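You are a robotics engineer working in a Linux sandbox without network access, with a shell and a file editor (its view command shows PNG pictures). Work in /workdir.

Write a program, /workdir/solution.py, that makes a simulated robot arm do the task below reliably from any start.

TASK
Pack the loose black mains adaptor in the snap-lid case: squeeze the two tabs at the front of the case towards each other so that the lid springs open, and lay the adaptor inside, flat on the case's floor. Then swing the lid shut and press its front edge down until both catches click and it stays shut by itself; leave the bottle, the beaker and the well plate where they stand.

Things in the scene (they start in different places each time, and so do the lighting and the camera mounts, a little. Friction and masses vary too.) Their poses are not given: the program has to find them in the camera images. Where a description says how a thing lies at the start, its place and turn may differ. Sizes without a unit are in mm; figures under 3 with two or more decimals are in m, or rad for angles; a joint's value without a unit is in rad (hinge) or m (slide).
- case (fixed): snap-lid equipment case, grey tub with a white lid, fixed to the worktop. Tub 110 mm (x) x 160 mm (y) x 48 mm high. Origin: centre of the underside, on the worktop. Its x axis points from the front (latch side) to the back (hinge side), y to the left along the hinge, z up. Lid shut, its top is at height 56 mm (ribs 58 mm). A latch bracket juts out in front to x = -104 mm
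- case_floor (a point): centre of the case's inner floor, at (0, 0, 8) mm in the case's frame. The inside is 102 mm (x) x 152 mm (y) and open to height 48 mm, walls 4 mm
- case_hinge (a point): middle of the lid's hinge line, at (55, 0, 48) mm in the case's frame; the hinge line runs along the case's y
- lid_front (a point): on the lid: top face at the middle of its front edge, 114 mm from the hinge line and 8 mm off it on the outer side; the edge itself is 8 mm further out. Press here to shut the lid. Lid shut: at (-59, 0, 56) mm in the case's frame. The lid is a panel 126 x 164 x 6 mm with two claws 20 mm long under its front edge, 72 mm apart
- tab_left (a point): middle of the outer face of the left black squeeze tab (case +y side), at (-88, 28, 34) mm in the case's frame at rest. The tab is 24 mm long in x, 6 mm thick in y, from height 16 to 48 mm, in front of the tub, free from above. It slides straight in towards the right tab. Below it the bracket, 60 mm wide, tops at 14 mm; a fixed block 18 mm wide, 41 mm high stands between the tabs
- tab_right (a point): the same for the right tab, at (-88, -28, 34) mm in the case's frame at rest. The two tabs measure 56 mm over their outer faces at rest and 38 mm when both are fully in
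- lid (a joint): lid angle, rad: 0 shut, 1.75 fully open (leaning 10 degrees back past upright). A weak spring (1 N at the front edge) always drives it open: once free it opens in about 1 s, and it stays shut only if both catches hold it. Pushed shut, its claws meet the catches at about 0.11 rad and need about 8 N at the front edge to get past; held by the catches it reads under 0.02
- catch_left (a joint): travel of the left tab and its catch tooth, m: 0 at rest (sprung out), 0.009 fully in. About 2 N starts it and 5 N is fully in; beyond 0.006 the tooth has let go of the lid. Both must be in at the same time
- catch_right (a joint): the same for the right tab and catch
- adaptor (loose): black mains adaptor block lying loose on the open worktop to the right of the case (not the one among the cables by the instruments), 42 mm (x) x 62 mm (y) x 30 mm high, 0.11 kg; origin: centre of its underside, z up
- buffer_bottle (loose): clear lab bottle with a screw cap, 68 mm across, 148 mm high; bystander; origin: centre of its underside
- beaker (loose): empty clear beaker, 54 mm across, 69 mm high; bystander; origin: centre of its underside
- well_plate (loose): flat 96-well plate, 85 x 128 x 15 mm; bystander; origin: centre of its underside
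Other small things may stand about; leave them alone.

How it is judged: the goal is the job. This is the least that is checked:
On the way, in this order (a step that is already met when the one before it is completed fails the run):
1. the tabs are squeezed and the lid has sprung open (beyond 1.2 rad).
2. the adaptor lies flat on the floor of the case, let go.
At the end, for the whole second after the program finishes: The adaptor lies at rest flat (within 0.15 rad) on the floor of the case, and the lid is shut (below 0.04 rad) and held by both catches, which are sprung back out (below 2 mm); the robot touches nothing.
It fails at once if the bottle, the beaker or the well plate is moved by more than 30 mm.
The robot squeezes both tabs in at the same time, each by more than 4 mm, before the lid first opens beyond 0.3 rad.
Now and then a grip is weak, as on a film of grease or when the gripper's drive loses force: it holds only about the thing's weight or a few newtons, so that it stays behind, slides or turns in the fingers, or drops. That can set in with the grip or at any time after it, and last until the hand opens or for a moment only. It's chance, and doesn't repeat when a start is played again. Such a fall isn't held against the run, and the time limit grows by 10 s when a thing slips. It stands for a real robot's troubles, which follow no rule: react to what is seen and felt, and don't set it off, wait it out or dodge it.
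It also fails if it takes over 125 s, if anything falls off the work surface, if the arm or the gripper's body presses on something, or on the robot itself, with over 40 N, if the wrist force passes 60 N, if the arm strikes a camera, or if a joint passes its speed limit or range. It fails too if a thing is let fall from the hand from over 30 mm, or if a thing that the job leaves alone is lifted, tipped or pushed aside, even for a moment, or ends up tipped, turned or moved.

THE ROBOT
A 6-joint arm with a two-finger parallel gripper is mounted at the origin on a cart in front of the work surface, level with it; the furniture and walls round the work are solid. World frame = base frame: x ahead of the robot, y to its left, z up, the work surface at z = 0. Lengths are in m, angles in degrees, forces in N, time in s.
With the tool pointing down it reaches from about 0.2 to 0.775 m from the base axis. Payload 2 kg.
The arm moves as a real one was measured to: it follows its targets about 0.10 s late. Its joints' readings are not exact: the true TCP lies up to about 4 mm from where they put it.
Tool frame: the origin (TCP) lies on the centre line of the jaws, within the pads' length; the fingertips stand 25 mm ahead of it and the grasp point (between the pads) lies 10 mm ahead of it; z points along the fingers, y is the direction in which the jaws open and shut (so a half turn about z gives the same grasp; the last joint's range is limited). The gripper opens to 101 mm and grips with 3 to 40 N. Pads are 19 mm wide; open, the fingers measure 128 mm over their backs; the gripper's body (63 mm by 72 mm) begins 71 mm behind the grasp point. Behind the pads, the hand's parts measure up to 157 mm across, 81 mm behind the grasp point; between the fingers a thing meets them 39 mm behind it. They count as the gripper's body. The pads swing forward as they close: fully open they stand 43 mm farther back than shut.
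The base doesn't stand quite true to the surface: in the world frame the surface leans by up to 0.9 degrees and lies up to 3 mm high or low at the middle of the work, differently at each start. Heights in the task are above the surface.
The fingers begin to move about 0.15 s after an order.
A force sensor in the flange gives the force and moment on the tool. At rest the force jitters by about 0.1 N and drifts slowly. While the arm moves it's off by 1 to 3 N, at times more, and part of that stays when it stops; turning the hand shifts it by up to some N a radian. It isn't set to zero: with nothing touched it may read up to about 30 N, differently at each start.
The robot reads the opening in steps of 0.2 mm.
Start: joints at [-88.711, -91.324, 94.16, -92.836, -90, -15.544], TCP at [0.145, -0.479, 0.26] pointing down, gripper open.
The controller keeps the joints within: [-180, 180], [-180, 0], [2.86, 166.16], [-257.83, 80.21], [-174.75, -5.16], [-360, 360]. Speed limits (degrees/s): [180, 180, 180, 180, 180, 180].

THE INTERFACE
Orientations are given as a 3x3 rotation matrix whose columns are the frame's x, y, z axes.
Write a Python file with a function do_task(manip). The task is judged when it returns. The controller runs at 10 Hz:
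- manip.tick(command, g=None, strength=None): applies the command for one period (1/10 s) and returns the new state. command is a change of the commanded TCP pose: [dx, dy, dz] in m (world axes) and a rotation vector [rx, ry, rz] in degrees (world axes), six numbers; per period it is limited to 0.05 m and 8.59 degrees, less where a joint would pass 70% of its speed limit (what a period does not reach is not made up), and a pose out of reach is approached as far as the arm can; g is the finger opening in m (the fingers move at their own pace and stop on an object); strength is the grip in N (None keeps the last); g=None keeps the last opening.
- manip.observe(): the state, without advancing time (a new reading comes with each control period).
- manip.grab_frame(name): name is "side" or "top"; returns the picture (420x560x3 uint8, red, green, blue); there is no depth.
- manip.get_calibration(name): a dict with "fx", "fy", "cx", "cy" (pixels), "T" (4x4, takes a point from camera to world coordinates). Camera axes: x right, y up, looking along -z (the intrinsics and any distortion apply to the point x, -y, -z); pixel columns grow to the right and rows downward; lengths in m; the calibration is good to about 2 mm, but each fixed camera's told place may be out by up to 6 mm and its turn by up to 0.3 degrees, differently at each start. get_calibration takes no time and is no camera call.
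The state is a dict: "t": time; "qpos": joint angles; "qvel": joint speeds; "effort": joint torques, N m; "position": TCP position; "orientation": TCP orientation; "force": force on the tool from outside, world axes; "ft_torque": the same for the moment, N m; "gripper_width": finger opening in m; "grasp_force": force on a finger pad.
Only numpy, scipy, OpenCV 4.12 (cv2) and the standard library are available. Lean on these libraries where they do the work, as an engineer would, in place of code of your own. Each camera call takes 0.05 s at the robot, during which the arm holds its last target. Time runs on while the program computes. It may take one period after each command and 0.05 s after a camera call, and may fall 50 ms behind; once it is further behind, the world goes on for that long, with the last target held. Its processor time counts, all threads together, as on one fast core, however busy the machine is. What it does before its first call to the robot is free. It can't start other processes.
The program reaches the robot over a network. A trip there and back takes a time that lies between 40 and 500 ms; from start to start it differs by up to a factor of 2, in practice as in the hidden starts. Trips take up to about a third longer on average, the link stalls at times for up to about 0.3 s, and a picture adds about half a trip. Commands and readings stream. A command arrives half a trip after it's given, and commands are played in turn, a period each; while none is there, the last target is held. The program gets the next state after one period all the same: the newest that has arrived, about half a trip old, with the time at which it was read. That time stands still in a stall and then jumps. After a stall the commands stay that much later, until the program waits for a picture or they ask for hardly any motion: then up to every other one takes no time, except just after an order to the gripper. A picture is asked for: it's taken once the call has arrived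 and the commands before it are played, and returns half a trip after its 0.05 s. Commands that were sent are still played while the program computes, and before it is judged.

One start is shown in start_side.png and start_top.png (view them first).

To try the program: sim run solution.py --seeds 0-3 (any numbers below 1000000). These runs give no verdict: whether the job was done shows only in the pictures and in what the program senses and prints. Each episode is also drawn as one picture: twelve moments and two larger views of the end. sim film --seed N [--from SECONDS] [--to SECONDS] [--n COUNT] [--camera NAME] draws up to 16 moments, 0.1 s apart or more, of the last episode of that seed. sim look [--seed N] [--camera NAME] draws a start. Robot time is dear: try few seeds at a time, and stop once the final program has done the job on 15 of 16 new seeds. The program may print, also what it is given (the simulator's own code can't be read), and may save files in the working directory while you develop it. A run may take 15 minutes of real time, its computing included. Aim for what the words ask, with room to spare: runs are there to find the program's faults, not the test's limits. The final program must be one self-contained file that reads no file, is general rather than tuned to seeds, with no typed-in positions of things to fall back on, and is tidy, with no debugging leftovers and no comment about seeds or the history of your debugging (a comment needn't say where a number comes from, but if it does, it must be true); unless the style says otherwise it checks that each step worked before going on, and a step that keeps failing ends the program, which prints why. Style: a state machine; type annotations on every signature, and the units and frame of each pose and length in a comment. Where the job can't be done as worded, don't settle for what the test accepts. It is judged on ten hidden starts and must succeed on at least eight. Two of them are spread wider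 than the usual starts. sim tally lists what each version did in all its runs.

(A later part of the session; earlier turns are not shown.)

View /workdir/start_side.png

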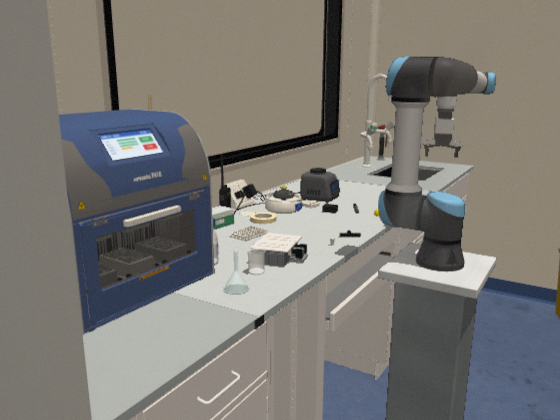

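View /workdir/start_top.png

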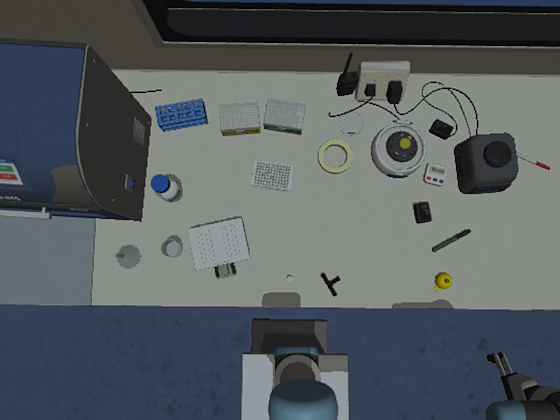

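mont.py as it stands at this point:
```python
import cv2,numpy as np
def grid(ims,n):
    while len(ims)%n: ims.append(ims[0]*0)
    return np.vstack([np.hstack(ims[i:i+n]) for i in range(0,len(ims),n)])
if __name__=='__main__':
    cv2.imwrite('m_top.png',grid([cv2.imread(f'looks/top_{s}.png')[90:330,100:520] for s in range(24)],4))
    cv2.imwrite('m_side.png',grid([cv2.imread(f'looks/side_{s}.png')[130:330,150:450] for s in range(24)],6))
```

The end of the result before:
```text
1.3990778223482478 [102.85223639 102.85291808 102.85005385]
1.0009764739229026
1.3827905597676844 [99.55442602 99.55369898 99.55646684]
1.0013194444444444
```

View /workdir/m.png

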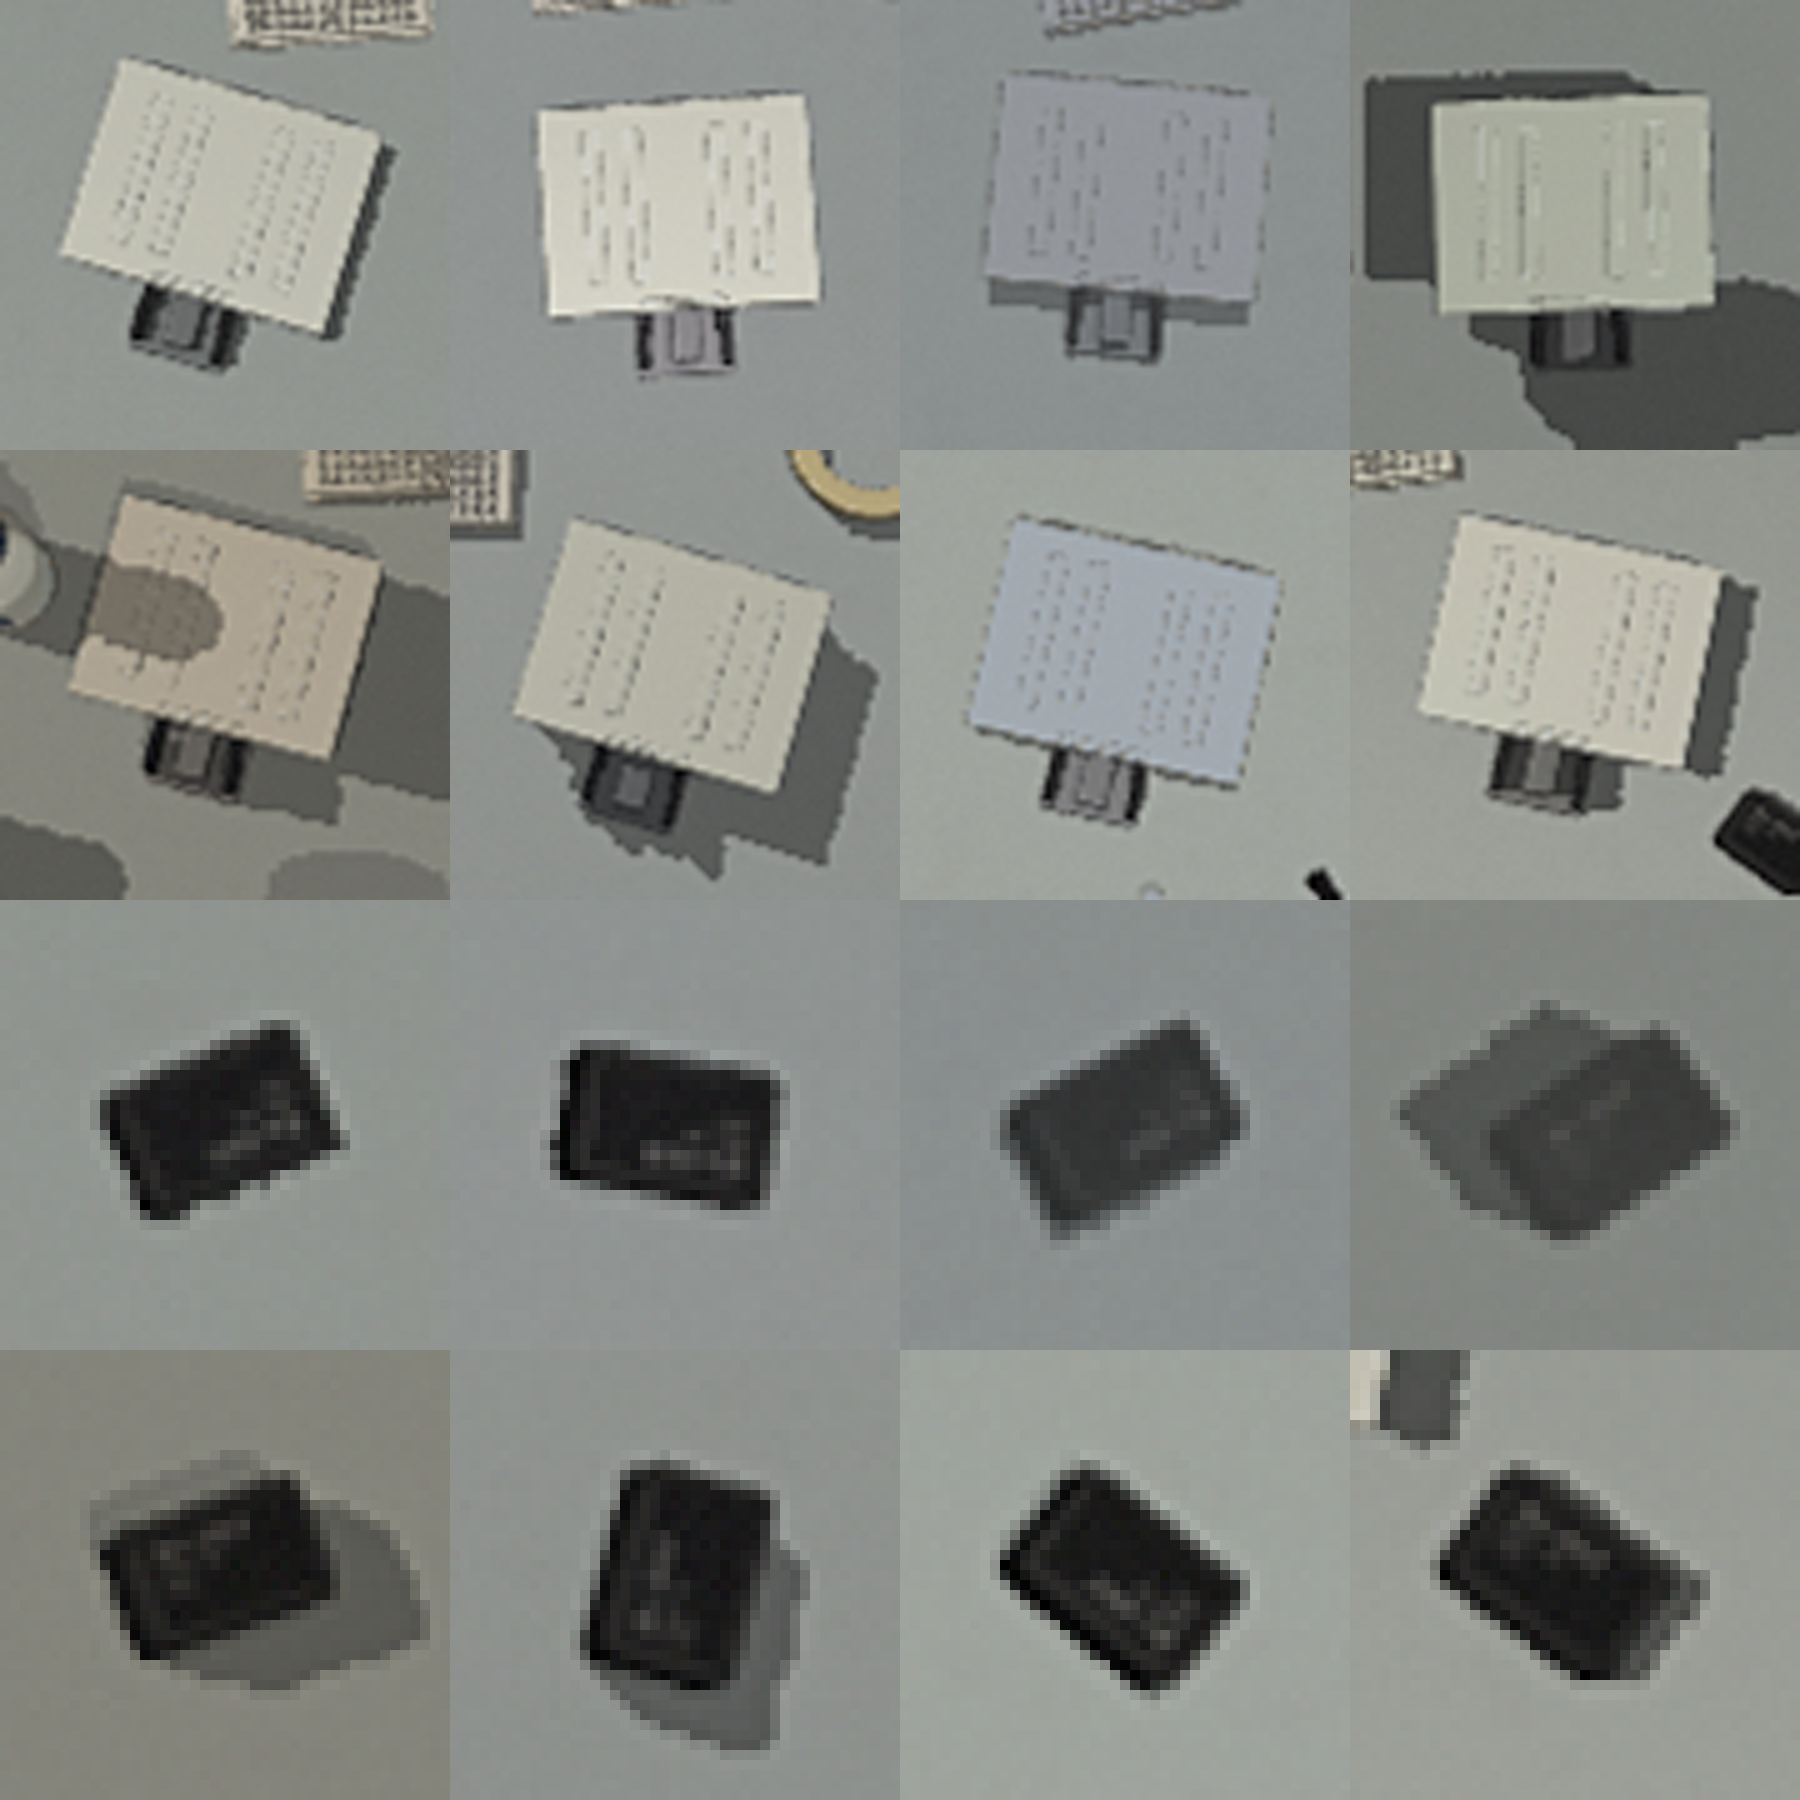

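```bash
cd /workdir; (for s in $(seq 24 71); do p=$(sim look --seed $s --camera top | awk '{print $2}'); mv $p looks/top_$s.png; done)
cat > vis.py <<'E'
from __future__ import annotations

from dataclasses import dataclass, replace
from enum import Enum, auto
from typing import Any, Callable

import cv2
import numpy as np
from scipy import ndimage, optimize
from scipy.spatial.transform import Rotation

Array = np.ndarray

# ---- The things. Lengths in m; positions in the case's frame (x to the hinge, y left, z up).
LID_FRONT_X, LID_BACK_X, LID_HALF_Y, LID_TOP_Z = -0.067, 0.059, 0.082, 0.056
TAB_X, TAB_Y, TAB_TOP_Z = -0.088, 0.025, 0.048  # y: middle of a tab's thickness
FLOOR_Z = 0.008
ADAPTOR = (0.042, 0.062, 0.030)  # width, length, height

# ---- The work area searched in the pictures: world frame, m.
AREA_X, AREA_Y = (0.15, 0.80), (-0.65, 0.55)
REACH = (0.20, 0.76)  # distance from the base axis with the tool pointing down


class StepFailed(Exception):
    """A step did not have the effect it should have had."""


def turn_z(yaw: float) -> Array:
    """Rotation matrix for a turn of `yaw` rad about z."""
    return Rotation.from_euler("z", yaw).as_matrix()


@dataclass(frozen=True)
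class Frame:
    """An upright frame: origin in m (world frame), yaw in rad about world z."""

    origin: Array
    yaw: float

    def world(self, points: Any) -> Array:
        """Points in this frame (m) to the world frame (m)."""
        return self.origin + np.asarray(points, float) @ turn_z(self.yaw).T

    def local(self, points: Any) -> Array:
        """Points in the world frame (m) to this frame (m)."""
        return (np.asarray(points, float) - self.origin) @ turn_z(self.yaw)

    def axis(self, index: int) -> Array:
        """Unit vector of one of the frame's axes, in the world frame."""
        return turn_z(self.yaw)[:, index]


# =============================================================================== vision


class Picture:
    """A picture with its calibration, looked up by world points."""

    CELL = 0.003  # m per cell of a plan view

    def __init__(self, rgb: Array, calibration: dict[str, Any]) -> None:
        self.rgb = rgb.astype(np.float32)
        self.grey = cv2.cvtColor(self.rgb, cv2.COLOR_RGB2GRAY)
        self.calibration = calibration

    def project(self, points: Array) -> Array:
        """World points (m) to pixels (column, row)."""
        c = self.calibration
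        pose = np.asarray(c["T"])
        p = (points - pose[:3, 3]) @ pose[:3, :3]
        return np.stack([c["cx"] - c["fx"] * p[..., 0] / p[..., 2],
                         c["cy"] + c["fy"] * p[..., 1] / p[..., 2]], axis=-1)

    def sample(self, image: Array, points: Array) -> Array:
        """Values of `image` at a row or a grid of world points (m)."""
        pixels = self.project(points).astype(np.float32)
        values = cv2.remap(image, pixels if pixels.ndim == 3 else pixels[None], None,
                           cv2.INTER_LINEAR, borderMode=cv2.BORDER_REPLICATE)
        return values if pixels.ndim == 3 else values[0]

    def plan_grid(self, height: float) -> Array:
        """World points (m) over the work area at `height` (m); rows go along x, columns along y."""
        x, y = np.meshgrid(np.arange(*AREA_X, self.CELL), np.arange(*AREA_Y, self.CELL), indexing="ij")
        return np.stack([x, y, np.full_like(x, height)], axis=-1)


def segment(start: Any, end: Any, count: int) -> Array:
    """`count` points along a line, in the units and frame of its ends."""
    return np.linspace(np.asarray(start, float), np.asarray(end, float), count)


def lid_sides() -> list[tuple[Array, Array]]:
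    """The shut lid's four edges: points (m) and outward normal, in the case's frame."""
    f, b, h, z = LID_FRONT_X, LID_BACK_X, LID_HALF_Y, LID_TOP_Z
    inset = 0.004
    return [(segment((f, inset - h, z), (f, h - inset, z), 40), np.array([-1.0, 0, 0])),
            (segment((b, inset - h, z), (b, h - inset, z), 40), np.array([1.0, 0, 0])),
            (segment((f + inset, h, z), (b - inset, h, z), 32), np.array([0, 1.0, 0])),
            (segment((f + inset, -h, z), (b - inset, -h, z), 32), np.array([0, -1.0, 0]))]


def edge_strength(step: Array) -> Array:
    """Colour steps (last axis: r, g, b) to 0..1, so that a shadow's edge counts little more than a faint one."""
    size = np.linalg.norm(step, axis=-1)
    return size / (size + 20.0)


def lid_outline_score(picture: Picture, case: Frame) -> float:
    """How well the shut lid's outline lies on edges of the picture, 0..1."""
    sides = []
    for points, normal in lid_sides():
        inner, outer = (picture.sample(picture.rgb, case.world(points + d * normal)) for d in (-0.0025, 0.0025))
        sides.append(edge_strength(inner - outer).mean())
    return float(np.prod(sides) ** 0.25)


def tab_darkness(picture: Picture, case: Frame) -> float:
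    """How much darker both tabs are than the lid, 0..1."""
    lid = np.median(picture.sample(picture.grey, case.world(segment((-0.05, 0, LID_TOP_Z), (0.05, 0, LID_TOP_Z), 12))))
    tabs = [picture.sample(picture.grey, case.world(segment((TAB_X - 0.009, y, TAB_TOP_Z), (TAB_X + 0.009, y, TAB_TOP_Z), 6)))
            for y in (-TAB_Y, TAB_Y)]
    return float(np.clip(1 - max(t.mean() for t in tabs) / max(lid, 1.0), 0, 1))


def refine(score: Callable[[Frame], float], start: Frame, step: float, turn: float) -> tuple[float, Frame]:
    """Best score and frame near `start`; the first trial moves are `step` (m) and `turn` (rad)."""

    def moved(v: Array) -> Frame:
        return Frame(start.origin + [v[0] * step, v[1] * step, 0], start.yaw + v[2] * turn)

    best = optimize.minimize(lambda v: -score(moved(v)), np.zeros(3), method="Nelder-Mead",
                             options={"initial_simplex": np.vstack([np.zeros(3), np.eye(3)]) - 0.25,
                                      "xatol": 0.05, "fatol": 1.0, "maxfev": 90})
    return -best.fun, moved(best.x)


def find_shut_case(picture: Picture) -> Frame:
    """The case's frame as the camera has it, from the lid's outline and the black tabs."""
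    grid = picture.plan_grid(LID_TOP_Z)
    plan = cv2.GaussianBlur(picture.sample(picture.rgb, grid), (0, 0), 0.6)
    along_x, along_y = (cv2.Sobel(plan, cv2.CV_32F, dx, dy, scale=0.25) for dx, dy in ((0, 1), (1, 0)))
    half = 40  # cells
    candidates = []
    for yaw in np.radians(np.arange(-90, 90, 3.0)):
        turn = turn_z(yaw)
        edges = [edge_strength(along_x * np.float32(turn[0, i]) + along_y * np.float32(turn[1, i])) for i in (0, 1)]
        edges = [np.maximum(edges[0] - 0.5 * edges[1], 0), np.maximum(edges[1] - 0.5 * edges[0], 0)]
        score = np.ones(plan.shape[:2], np.float32)
        for points, normal in lid_sides():
            kernel = np.zeros((2 * half + 1,) * 2, np.float32)
            cells = np.rint((points[::2] @ turn.T)[:, :2] / picture.CELL).astype(int) + half
            kernel[cells[:, 0], cells[:, 1]] = 1 / len(cells)
            score *= cv2.filter2D(edges[int(normal[1] != 0)], -1, kernel, borderType=cv2.BORDER_CONSTANT)
        for _ in range(2):
            row, column = np.unravel_index(score.argmax(), score.shape)
            case = Frame(grid[row, column] * [1, 1, 0], yaw)
            candidates.append((max(score[row, column], 0) ** 0.25 * tab_darkness(picture, case), case))
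            cv2.circle(score, (int(column), int(row)), 15, 0, -1)
    candidates.sort(key=lambda c: -c[0])
    fits = [refine(lambda f: lid_outline_score(picture, f), case, 0.003, 0.025) for _, case in candidates[:3]]
    score, case = max(fits, key=lambda fit: fit[0] * tab_darkness(picture, fit[1]))
    global DBG; DBG=(score,tab_darkness(picture, case))
    if score < 0.25 or tab_darkness(picture, case) < 0.2:
        raise StepFailed("no shut case in the top picture")
    return case


@dataclass(frozen=True)
class Block:
    """The adaptor as seen: the frame of its underside, its size (m) along that frame's axes, the fit (0..1)."""

    frame: Frame
    size: tuple[float, float, float]
    fit: float


def box_corners(size: tuple[float, float, float]) -> Array:
    """Corners (m) of a box of `size` (m) in the frame of its underside."""
    return np.array([(x, y, z) for x in (-0.5, 0.5) for y in (-0.5, 0.5) for z in (0, 1)]) * size


def fit_block(picture: Picture, start: Array, sizes: list[tuple[float, float, float]]) -> Block:
    """Fit a box's silhouette to the black blob seen at `start` (middle of the underside, world frame, m)."""
    half, zoom = 24, 4  # pixels; the patch is enlarged for sub-pixel outlines
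    centre = picture.project(start + [0, 0, ADAPTOR[2] / 2])
    patch = cv2.getRectSubPix(picture.grey, (2 * half + 1,) * 2, tuple(centre))
    black = np.median(patch[half - 3:half + 4, half - 3:half + 4])
    ground = np.percentile(patch, 70)
    patch = cv2.resize(patch, None, fx=zoom, fy=zoom, interpolation=cv2.INTER_LINEAR)
    middle = (patch.shape[0] - 1) / 2
    best = Block(Frame(start, 0.0), sizes[0], 0.0)
    for level in (0.2, 0.4):
        mask = ndimage.binary_fill_holes(patch < black + level * (ground - black)).astype(np.uint8)
        mask = cv2.morphologyEx(mask, cv2.MORPH_OPEN, cv2.getStructuringElement(cv2.MORPH_ELLIPSE, (4 * zoom + 1,) * 2))
        labels = cv2.connectedComponents(mask)[1]
        label = labels[int(middle), int(middle)]
        if label == 0:
            continue
        blob = (labels == label).astype(np.uint8)
        area = cv2.countNonZero(blob)
        for size in sizes:
            corners = box_corners(size)

            def overlap(frame: Frame) -> float:
                outline = (picture.project(frame.world(corners)) - centre) * zoom + middle
                model = np.zeros_like(blob)
                cv2.fillConvexPoly(model, cv2.convexHull(np.rint(outline * 16).astype(np.int32)), 1, shift=4)
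                shared = cv2.countNonZero(model & blob)
                return shared / (area + cv2.countNonZero(model) - shared)

            guess = max((Frame(start, yaw) for yaw in np.radians(np.arange(0, 180, 15))), key=overlap)
            fit, frame = refine(overlap, guess, 0.004, 0.15)
            if fit > best.fit:
                best = Block(frame, size, fit)
    return best


def dark_spots(picture: Picture) -> list[Array]:
    """World points (m, at z = 0) under the compact black things in reach, the most distinct first."""
    grid = picture.plan_grid(ADAPTOR[2] / 2)
    plan = np.log(picture.sample(picture.grey, grid) + 10)

    def disc(radius: float) -> Array:
        offsets = np.arange(-20, 21) * picture.CELL
        return (np.hypot(*np.meshgrid(offsets, offsets)) <= radius).astype(np.float32)

    core, ring = disc(0.020), disc(0.056) - disc(0.042)
    contrast = cv2.filter2D(plan, -1, ring / ring.sum() - core / core.sum())
    distance = np.hypot(grid[..., 0], grid[..., 1])
    peaks = (contrast == ndimage.maximum_filter(contrast, 15)) & (contrast > 0.15)
    peaks &= (distance > REACH[0]) & (distance < REACH[1])
    return [p * [1, 1, 0] for p in grid[peaks][np.argsort(-contrast[peaks])][:6]]
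E
cat > tv.py <<'E'
import vis,cv2,numpy as np,pickle,glob,time,sys
from vis import *
from mont import grid
cal=pickle.load(open(glob.glob('d/p1*')[0],'rb'))['topc']
ims=[]
for s in range(72):
    im=cv2.imread(f'looks/top_{s}.png'); P=Picture(im[...,::-1],cal)
    t=time.process_time(); c=find_shut_case(P); t1=time.process_time()
    bs=sorted([fit_block(P,p,[ADAPTOR]) for p in dark_spots(P)],key=lambda b:-b.fit); b=bs[0]; t2=time.process_time()
    print(s,c.origin.round(3),round(np.degrees(c.yaw),1),np.round(vis.DBG,2),b.frame.origin.round(3),[round(x.fit,2) for x in bs],round(t1-t,2),round(t2-t1,2))
    Z=3;big=cv2.resize(im,None,fx=Z,fy=Z,interpolation=cv2.INTER_CUBIC)
    px=lambda p:np.rint((P.project(p)+.5)*Z-.5).astype(np.int32)
    for pts,n in lid_sides():
        for q in px(c.world(pts[::4])): cv2.circle(big,tuple(map(int,q)),1,(0,0,255),-1)
    cv2.polylines(big,[cv2.convexHull(px(b.frame.world(box_corners(b.size))))],True,(0,255,0),1)
    u,v=px(c.world([-.015,0,.05])); a=big[v-110:v+110,u-110:u+110].copy()
    u,v=px(b.frame.origin); e=big[v-110:v+110,u-55:u+55]
    cv2.putText(a,str(s),(2,14),0,.5,(0,255,255))
    ims.append(np.hstack([a,e]))
cv2.imwrite('m.png',grid(ims[:36],6));cv2.imwrite('m2.png',grid(ims[36:],6))
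E
python3 tv.py
```

View /workdir/m.png

View /workdir/m2.png

```text
0 [0.568 0.078 0.   ] -17.9 [0.8  0.84] [ 0.456 -0.126  0.   ] [np.float64(0.88), np.float64(0.86), np.float64(0.8), np.float64(0.39), np.float64(0.3), np.float64(0.16)] 2.46 0.14
1 [0.571 0.236 0.   ] 15.5 [0.8  0.84] [ 0.469 -0.333  0.   ] [np.float64(0.9), np.float64(0.9), np.float64(0.89), np.float64(0.36), np.float64(0.36), np.float64(0.31)] 2.63 0.15
2 [ 0.568 -0.032  0.   ] -15.2 [0.67 0.74] [ 0.443 -0.154  0.   ] [np.float64(0.93), np.float64(0.82), np.float64(0.6), np.float64(0.49), np.float64(0.39), np.float64(0.11)] 2.4 0.13
3 [0.56  0.017 0.   ] 2.8 [0.71 0.71] [ 0.42  -0.227  0.   ] [np.float64(0.85), np.float64(0.63), np.float64(0.53), np.float64(0.39), np.float64(0.31), np.float64(0.23)] 2.49 0.18
4 [0.489 0.034 0.   ] -13.8 [0.65 0.66] [0.406 0.056 0.   ] [np.float64(0.93), np.float64(0.87), np.float64(0.39), np.float64(0.33), np.float64(0.31), np.float64(0.29)] 2.58 0.14
5 [0.54  0.124 0.   ] -7.4 [0.67 0.69] [0.455 0.134 0.   ] [np.float64(0.89), np.float64(0.87), np.float64(0.39), np.float64(0.38), np.float64(0.37), np.float64(0.31)] 2.4 0.13
6 [ 0.712 -0.416  0.   ] 80.0 [0.38 0.68] [ 0.575 -0.247  0.   ] [np.float64(0.91), np.float64(0.68), np.float64(0.67), np.float64(0.4), np.float64(0.36), np.float64(0.31)] 2.42 0.13
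7 [0.547 0.173 0.   ] -9.5 [0.75 0.79] [0.463 0.187 0.   ] [np.float64(0.93), np.float64(0.91), np.float64(0.37), np.float64(0.33), np.float64(0.33), np.float64(0.3)] 2.22 0.13
8 [0.536 0.155 0.   ] 10.2 [0.77 0.71] [0.455 0.144 0.   ] [np.float64(0.92), np.float64(0.84), np.float64(0.39), np.float64(0.3), np.float64(0.2), 0.0] 2.13 0.1
9 [0.572 0.042 0.   ] 8.3 [0.64 0.77] [ 0.58  -0.195  0.   ] [np.float64(0.86), np.float64(0.72), np.float64(0.7), np.float64(0.4), np.float64(0.35), np.float64(0.3)] 2.14 0.13
10 [0.496 0.157 0.   ] -11.7 [0.71 0.65] [0.41  0.174 0.   ] [np.float64(0.89), np.float64(0.88), np.float64(0.87), np.float64(0.35), np.float64(0.31), np.float64(0.11)] 2.11 0.11
11 [ 0.571 -0.003  0.   ] -17.3 [0.76 0.86] [0.49  0.022 0.   ] [np.float64(0.93), np.float64(0.91), np.float64(0.42), np.float64(0.39), np.float64(0.36), np.float64(0.35)] 2.09 0.12
12 [0.494 0.097 0.   ] -14.0 [0.64 0.68] [0.411 0.121 0.   ] [np.float64(0.9), np.float64(0.9), np.float64(0.86), np.float64(0.39), np.float64(0.3), np.float64(0.18)] 2.4 0.14
13 [0.582 0.248 0.   ] -8.2 [0.81 0.7 ] [ 0.491 -0.118  0.   ] [np.float64(0.91), np.float64(0.87), np.float64(0.66), np.float64(0.39), np.float64(0.39), np.float64(0.32)] 2.39 0.15
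14 [0.585 0.185 0.   ] 12.7 [0.8  0.86] [0.502 0.166 0.   ] [np.float64(0.95), np.float64(0.9), np.float64(0.39), np.float64(0.35), np.float64(0.32), np.float64(0.3)] 2.41 0.13
15 [0.557 0.076 0.   ] -16.1 [0.67 0.53] [ 0.532 -0.263  0.   ] [np.float64(0.93), np.float64(0.93), np.float64(0.78), np.float64(0.41), np.float64(0.39), np.float64(0.32)] 2.08 0.12
16 [0.518 0.113 0.   ] -6.4 [0.68 0.74] [0.432 0.125 0.   ] [np.float64(0.86), np.float64(0.86), np.float64(0.39), np.float64(0.37), np.float64(0.35), np.float64(0.3)] 2.05 0.12
17 [0.52  0.125 0.   ] -4.7 [0.76 0.71] [ 0.519 -0.323  0.   ] [np.float64(0.9), np.float64(0.83), np.float64(0.54), np.float64(0.39), np.float64(0.35), np.float64(0.3)] 2.04 0.11
18 [0.547 0.121 0.   ] -15.1 [0.75 0.87] [0.464 0.146 0.   ] [np.float64(0.94), np.float64(0.91), np.float64(0.84), np.float64(0.39), np.float64(0.3), np.float64(0.16)] 2.02 0.11
19 [0.521 0.104 0.   ] -15.0 [0.64 0.65] [0.437 0.129 0.   ] [np.float64(0.93), np.float64(0.93), np.float64(0.85), np.float64(0.39), np.float64(0.31), np.float64(0.26)] 1.98 0.11
20 [0.467 0.198 0.   ] 0.1 [0.82 0.85] [ 0.505 -0.284  0.   ] [np.float64(0.87), np.float64(0.68), np.float64(0.58), np.float64(0.48), np.float64(0.45), np.float64(0.36)] 2.08 0.11
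21 [0.507 0.048 0.   ] -16.6 [0.65 0.65] [ 0.446 -0.14   0.   ] [np.float64(0.88), np.float64(0.87), np.float64(0.4), np.float64(0.38), np.float64(0.32), np.float64(0.29)] 2.38 0.13
22 [0.572 0.055 0.   ] 3.4 [0.72 0.64] [0.488 0.051 0.   ] [np.float64(0.89), np.float64(0.89), np.float64(0.85), np.float64(0.74), np.float64(0.39), np.float64(0.31)] 2.25 0.18
23 [0.61  0.208 0.   ] -16.4 [0.7 0.8] [ 0.55  -0.274  0.   ] [np.float64(0.88), np.float64(0.75), np.float64(0.55), np.float64(0.42), np.float64(0.38), np.float64(0.34)] 2.64 0.15
24 [ 0.721 -0.45   0.   ] 72.4 [0.41 0.82] [ 0.37  -0.229  0.   ] [np.float64(0.88), np.float64(0.8), np.float64(0.61), np.float64(0.39), np.float64(0.38), np.float64(0.3)] 1.74 0.09
25 [0.567 0.066 0.   ] -6.4 [0.7  0.59] [ 0.433 -0.269  0.   ] [np.float64(0.83), np.float64(0.82), np.float64(0.72), np.float64(0.46), np.float64(0.39), np.float64(0.35)] 2.08 0.15
26 [0.547 0.002 0.   ] 6.7 [0.64 0.71] [ 0.461 -0.01   0.   ] [np.float64(0.93), np.float64(0.87), np.float64(0.74), np.float64(0.38), np.float64(0.35), np.float64(0.31)] 2.42 0.15
27 [0.515 0.177 0.   ] -7.0 [0.73 0.72] [0.434 0.188 0.   ] [np.float64(0.87), np.float64(0.87), np.float64(0.85), np.float64(0.38), np.float64(0.3), np.float64(0.3)] 2.37 0.13
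28 [0.505 0.084 0.   ] -15.8 [0.77 0.8 ] [ 0.368 -0.17   0.   ] [np.float64(0.88), np.float64(0.66), np.float64(0.55), np.float64(0.51), np.float64(0.37), np.float64(0.3)] 2.45 0.14
29 [0.515 0.025 0.   ] -9.2 [0.66 0.81] [0.428 0.04  0.   ] [np.float64(0.94), np.float64(0.85), np.float64(0.74), np.float64(0.4), np.float64(0.3), np.float64(0.19)] 2.31 0.14
30 [0.498 0.07  0.   ] 1.4 [0.74 0.77] [ 0.411 -0.139  0.   ] [np.float64(0.92), np.float64(0.7), np.float64(0.46), np.float64(0.35), np.float64(0.32), np.float64(0.32)] 2.3 0.15
31 [0.498 0.018 0.   ] -1.7 [0.73 0.71] [ 0.527 -0.412  0.   ] [np.float64(0.87), np.float64(0.6), np.float64(0.53), np.float64(0.37), np.float64(0.34), np.float64(0.3)] 2.23 0.1
32 [0.516 0.224 0.   ] -6.9 [0.63 0.82] [0.431 0.239 0.   ] [np.float64(0.89), np.float64(0.86), np.float64(0.85), np.float64(0.39), np.float64(0.31), np.float64(0.24)] 1.93 0.12
33 [0.579 0.158 0.   ] -9.3 [0.71 0.83] [ 0.386 -0.369  0.   ] [np.float64(0.89), np.float64(0.8), np.float64(0.8), np.float64(0.42), np.float64(0.39), np.float64(0.33)] 2.2 0.14
34 [0.596 0.169 0.   ] 5.9 [0.73 0.64] [ 0.427 -0.191  0.   ] [np.float64(0.93), np.float64(0.91), np.float64(0.9), np.float64(0.81), np.float64(0.4), np.float64(0.31)] 2.48 0.13
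35 [0.62  0.016 0.   ] 13.8 [0.74 0.56] [ 0.541 -0.002  0.   ] [np.float64(0.92), np.float64(0.9), np.float64(0.86), np.float64(0.39), np.float64(0.38), np.float64(0.31)] 2.26 0.1
36 [0.566 0.008 0.   ] -4.3 [0.65 0.53] [ 0.411 -0.316  0.   ] [np.float64(0.92), np.float64(0.69), np.float64(0.68), np.float64(0.38), np.float64(0.38), np.float64(0.31)] 2.48 0.16
37 [0.546 0.171 0.   ] 4.7 [0.65 0.8 ] [0.46  0.163 0.   ] [np.float64(0.9), np.float64(0.83), np.float64(0.75), np.float64(0.38), np.float64(0.29), np.float64(0.13)] 2.11 0.13
38 [0.554 0.008 0.   ] 1.6 [0.66 0.7 ] [0.471 0.001 0.   ] [np.float64(0.91), np.float64(0.87), np.float64(0.72), np.float64(0.39), np.float64(0.35), np.float64(0.31)] 2.25 0.12
39 [0.539 0.007 0.   ] -7.7 [0.64 0.76] [0.457 0.017 0.   ] [np.float64(0.91), np.float64(0.83), np.float64(0.38), np.float64(0.31), np.float64(0.2), 0.0] 2.21 0.1
40 [0.479 0.135 0.   ] -17.6 [0.8 0.7] [ 0.435 -0.264  0.   ] [np.float64(0.89), np.float64(0.81), np.float64(0.39), np.float64(0.37), np.float64(0.34), np.float64(0.31)] 2.4 0.13
41 [0.56  0.074 0.   ] 9.9 [0.77 0.69] [0.476 0.06  0.   ] [np.float64(0.95), np.float64(0.84), np.float64(0.82), np.float64(0.75), np.float64(0.37), np.float64(0.33)] 2.35 0.12
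42 [0.588 0.194 0.   ] 4.0 [0.67 0.65] [ 0.451 -0.286  0.   ] [np.float64(0.92), np.float64(0.9), np.float64(0.72), np.float64(0.43), np.float64(0.39), np.float64(0.32)] 2.42 0.15
43 [ 0.554 -0.079  0.   ] 12.2 [0.75 0.82] [ 0.372 -0.402  0.   ] [np.float64(0.87), np.float64(0.39), np.float64(0.32), np.float64(0.24), 0.0, 0.0] 2.5 0.11
44 [0.539 0.051 0.   ] 15.3 [0.76 0.83] [ 0.467 -0.183  0.   ] [np.float64(0.9), np.float64(0.81), np.float64(0.74), np.float64(0.39), np.float64(0.33), np.float64(0.33)] 2.18 0.13
45 [0.579 0.023 0.   ] 10.0 [0.66 0.81] [0.496 0.009 0.   ] [np.float64(0.94), np.float64(0.88), np.float64(0.7), np.float64(0.4), np.float64(0.34), np.float64(0.34)] 2.32 0.13
46 [ 0.6   -0.089  0.   ] 4.0 [0.73 0.79] [ 0.558 -0.348  0.   ] [np.float64(0.92), np.float64(0.4), np.float64(0.37), np.float64(0.33), np.float64(0.08), 0.0] 2.27 0.12
47 [0.59  0.131 0.   ] -12.7 [0.76 0.83] [0.507 0.149 0.   ] [np.float64(0.93), np.float64(0.88), np.float64(0.39), np.float64(0.34), np.float64(0.31), 0.0] 2.29 0.1
48 [0.453 0.183 0.   ] 6.6 [0.71 0.78] [ 0.438 -0.186  0.   ] [np.float64(0.87), np.float64(0.65), np.float64(0.62), np.float64(0.38), np.float64(0.35), np.float64(0.3)] 2.31 0.12
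49 [0.564 0.171 0.   ] 1.4 [0.71 0.72] [0.477 0.172 0.   ] [np.float64(0.94), np.float64(0.9), np.float64(0.73), np.float64(0.39), np.float64(0.38), np.float64(0.33)] 2.18 0.12
50 [0.597 0.044 0.   ] 14.3 [0.67 0.8 ] [ 0.383 -0.197  0.   ] [np.float64(0.89), np.float64(0.83), np.float64(0.82), np.float64(0.73), np.float64(0.72), np.float64(0.48)] 2.23 0.12
51 [0.521 0.094 0.   ] -11.6 [0.74 0.74] [0.438 0.113 0.   ] [np.float64(0.93), np.float64(0.87), np.float64(0.62), np.float64(0.34), np.float64(0.32), np.float64(0.31)] 2.22 0.12
52 [0.552 0.056 0.   ] -17.4 [0.8  0.86] [ 0.392 -0.151  0.   ] [np.float64(0.87), np.float64(0.76), np.float64(0.36), np.float64(0.33), np.float64(0.32), np.float64(0.1)] 2.37 0.14
53 [0.578 0.138 0.   ] 13.0 [0.7  0.86] [0.497 0.12  0.   ] [np.float64(0.92), np.float64(0.88), np.float64(0.86), np.float64(0.39), np.float64(0.25), np.float64(0.22)] 2.39 0.15
54 [0.545 0.195 0.   ] 0.9 [0.63 0.62] [0.46  0.196 0.   ] [np.float64(0.93), np.float64(0.84), np.float64(0.82), np.float64(0.39), np.float64(0.35), np.float64(0.31)] 2.39 0.11
55 [0.498 0.227 0.   ] -9.3 [0.79 0.83] [0.413 0.242 0.   ] [np.float64(0.91), np.float64(0.9), np.float64(0.74), np.float64(0.38), np.float64(0.35), np.float64(0.3)] 2.23 0.12
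56 [0.589 0.11  0.   ] 8.1 [0.76 0.84] [ 0.492 -0.243  0.   ] [np.float64(0.85), np.float64(0.78), np.float64(0.76), np.float64(0.41), np.float64(0.4), np.float64(0.31)] 2.2 0.13
57 [0.582 0.178 0.   ] -8.2 [0.66 0.85] [0.499 0.191 0.   ] [np.float64(0.94), np.float64(0.83), np.float64(0.74), np.float64(0.39), np.float64(0.17), 0.0] 2.13 0.11
58 [0.611 0.163 0.   ] -9.2 [0.66 0.67] [ 0.391 -0.316  0.   ] [np.float64(0.92), np.float64(0.86), np.float64(0.41), np.float64(0.35), np.float64(0.33), np.float64(0.27)] 2.26 0.13
59 [0.578 0.267 0.   ] -4.5 [0.66 0.82] [ 0.448 -0.193  0.   ] [np.float64(0.82), np.float64(0.4), np.float64(0.32), np.float64(0.29), np.float64(0.16), 0.0] 2.29 0.11
60 [0.513 0.029 0.   ] 15.0 [0.77 0.73] [ 0.599 -0.175  0.   ] [np.float64(0.93), np.float64(0.76), np.float64(0.75), np.float64(0.67), np.float64(0.42), np.float64(0.33)] 2.34 0.13
61 [0.542 0.04  0.   ] 6.9 [0.74 0.69] [0.46  0.032 0.   ] [np.float64(0.93), np.float64(0.85), np.float64(0.81), np.float64(0.39), np.float64(0.3), np.float64(0.26)] 2.22 0.11
62 [0.592 0.198 0.   ] -8.5 [0.69 0.84] [ 0.482 -0.2    0.   ] [np.float64(0.89), np.float64(0.4), np.float64(0.37), np.float64(0.34), np.float64(0.32), np.float64(0.31)] 2.32 0.12
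63 [0.518 0.184 0.   ] -1.3 [0.71 0.53] [ 0.415 -0.253  0.   ] [np.float64(0.9), np.float64(0.88), np.float64(0.88), np.float64(0.42), np.float64(0.39), np.float64(0.3)] 2.24 0.12
64 [0.561 0.062 0.   ] -7.6 [0.65 0.71] [ 0.524 -0.233  0.   ] [np.float64(0.84), np.float64(0.75), np.float64(0.39), np.float64(0.3), np.float64(0.25), np.float64(0.16)] 2.21 0.13
65 [0.594 0.137 0.   ] -9.9 [0.75 0.84] [ 0.478 -0.178  0.   ] [np.float64(0.92), np.float64(0.77), np.float64(0.67), np.float64(0.58), np.float64(0.42), np.float64(0.33)] 2.27 0.13
66 [0.601 0.048 0.   ] 1.2 [0.68 0.76] [ 0.496 -0.135  0.   ] [np.float64(0.85), np.float64(0.58), np.float64(0.42), np.float64(0.38), np.float64(0.33), np.float64(0.25)] 2.29 0.12
67 [0.476 0.104 0.   ] -8.8 [0.69 0.78] [ 0.382 -0.288  0.   ] [np.float64(0.92), np.float64(0.73), np.float64(0.73), np.float64(0.57), np.float64(0.39), np.float64(0.33)] 2.27 0.13
68 [0.523 0.231 0.   ] 1.7 [0.79 0.71] [ 0.378 -0.307  0.   ] [np.float64(0.89), np.float64(0.79), np.float64(0.75), np.float64(0.45), np.float64(0.4), np.float64(0.35)] 2.41 0.12
69 [0.473 0.12  0.   ] 9.4 [0.63 0.6 ] [0.387 0.109 0.   ] [np.float64(0.91), np.float64(0.87), np.float64(0.37), np.float64(0.36), np.float64(0.35), np.float64(0.32)] 2.54 0.1
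70 [0.558 0.167 0.   ] 13.8 [0.75 0.69] [0.509 0.335 0.   ] [np.float64(0.88), np.float64(0.88), np.float64(0.71), np.float64(0.53), np.float64(0.35), np.float64(0.31)] 2.45 0.14
71 [0.558 0.101 0.   ] 2.4 [0.59 0.56] [0.475 0.095 0.   ] [np.float64(0.94), np.float64(0.9), np.float64(0.41), np.float64(0.39), np.float64(0.36), np.float64(0.32)] 2.14 0.12
```

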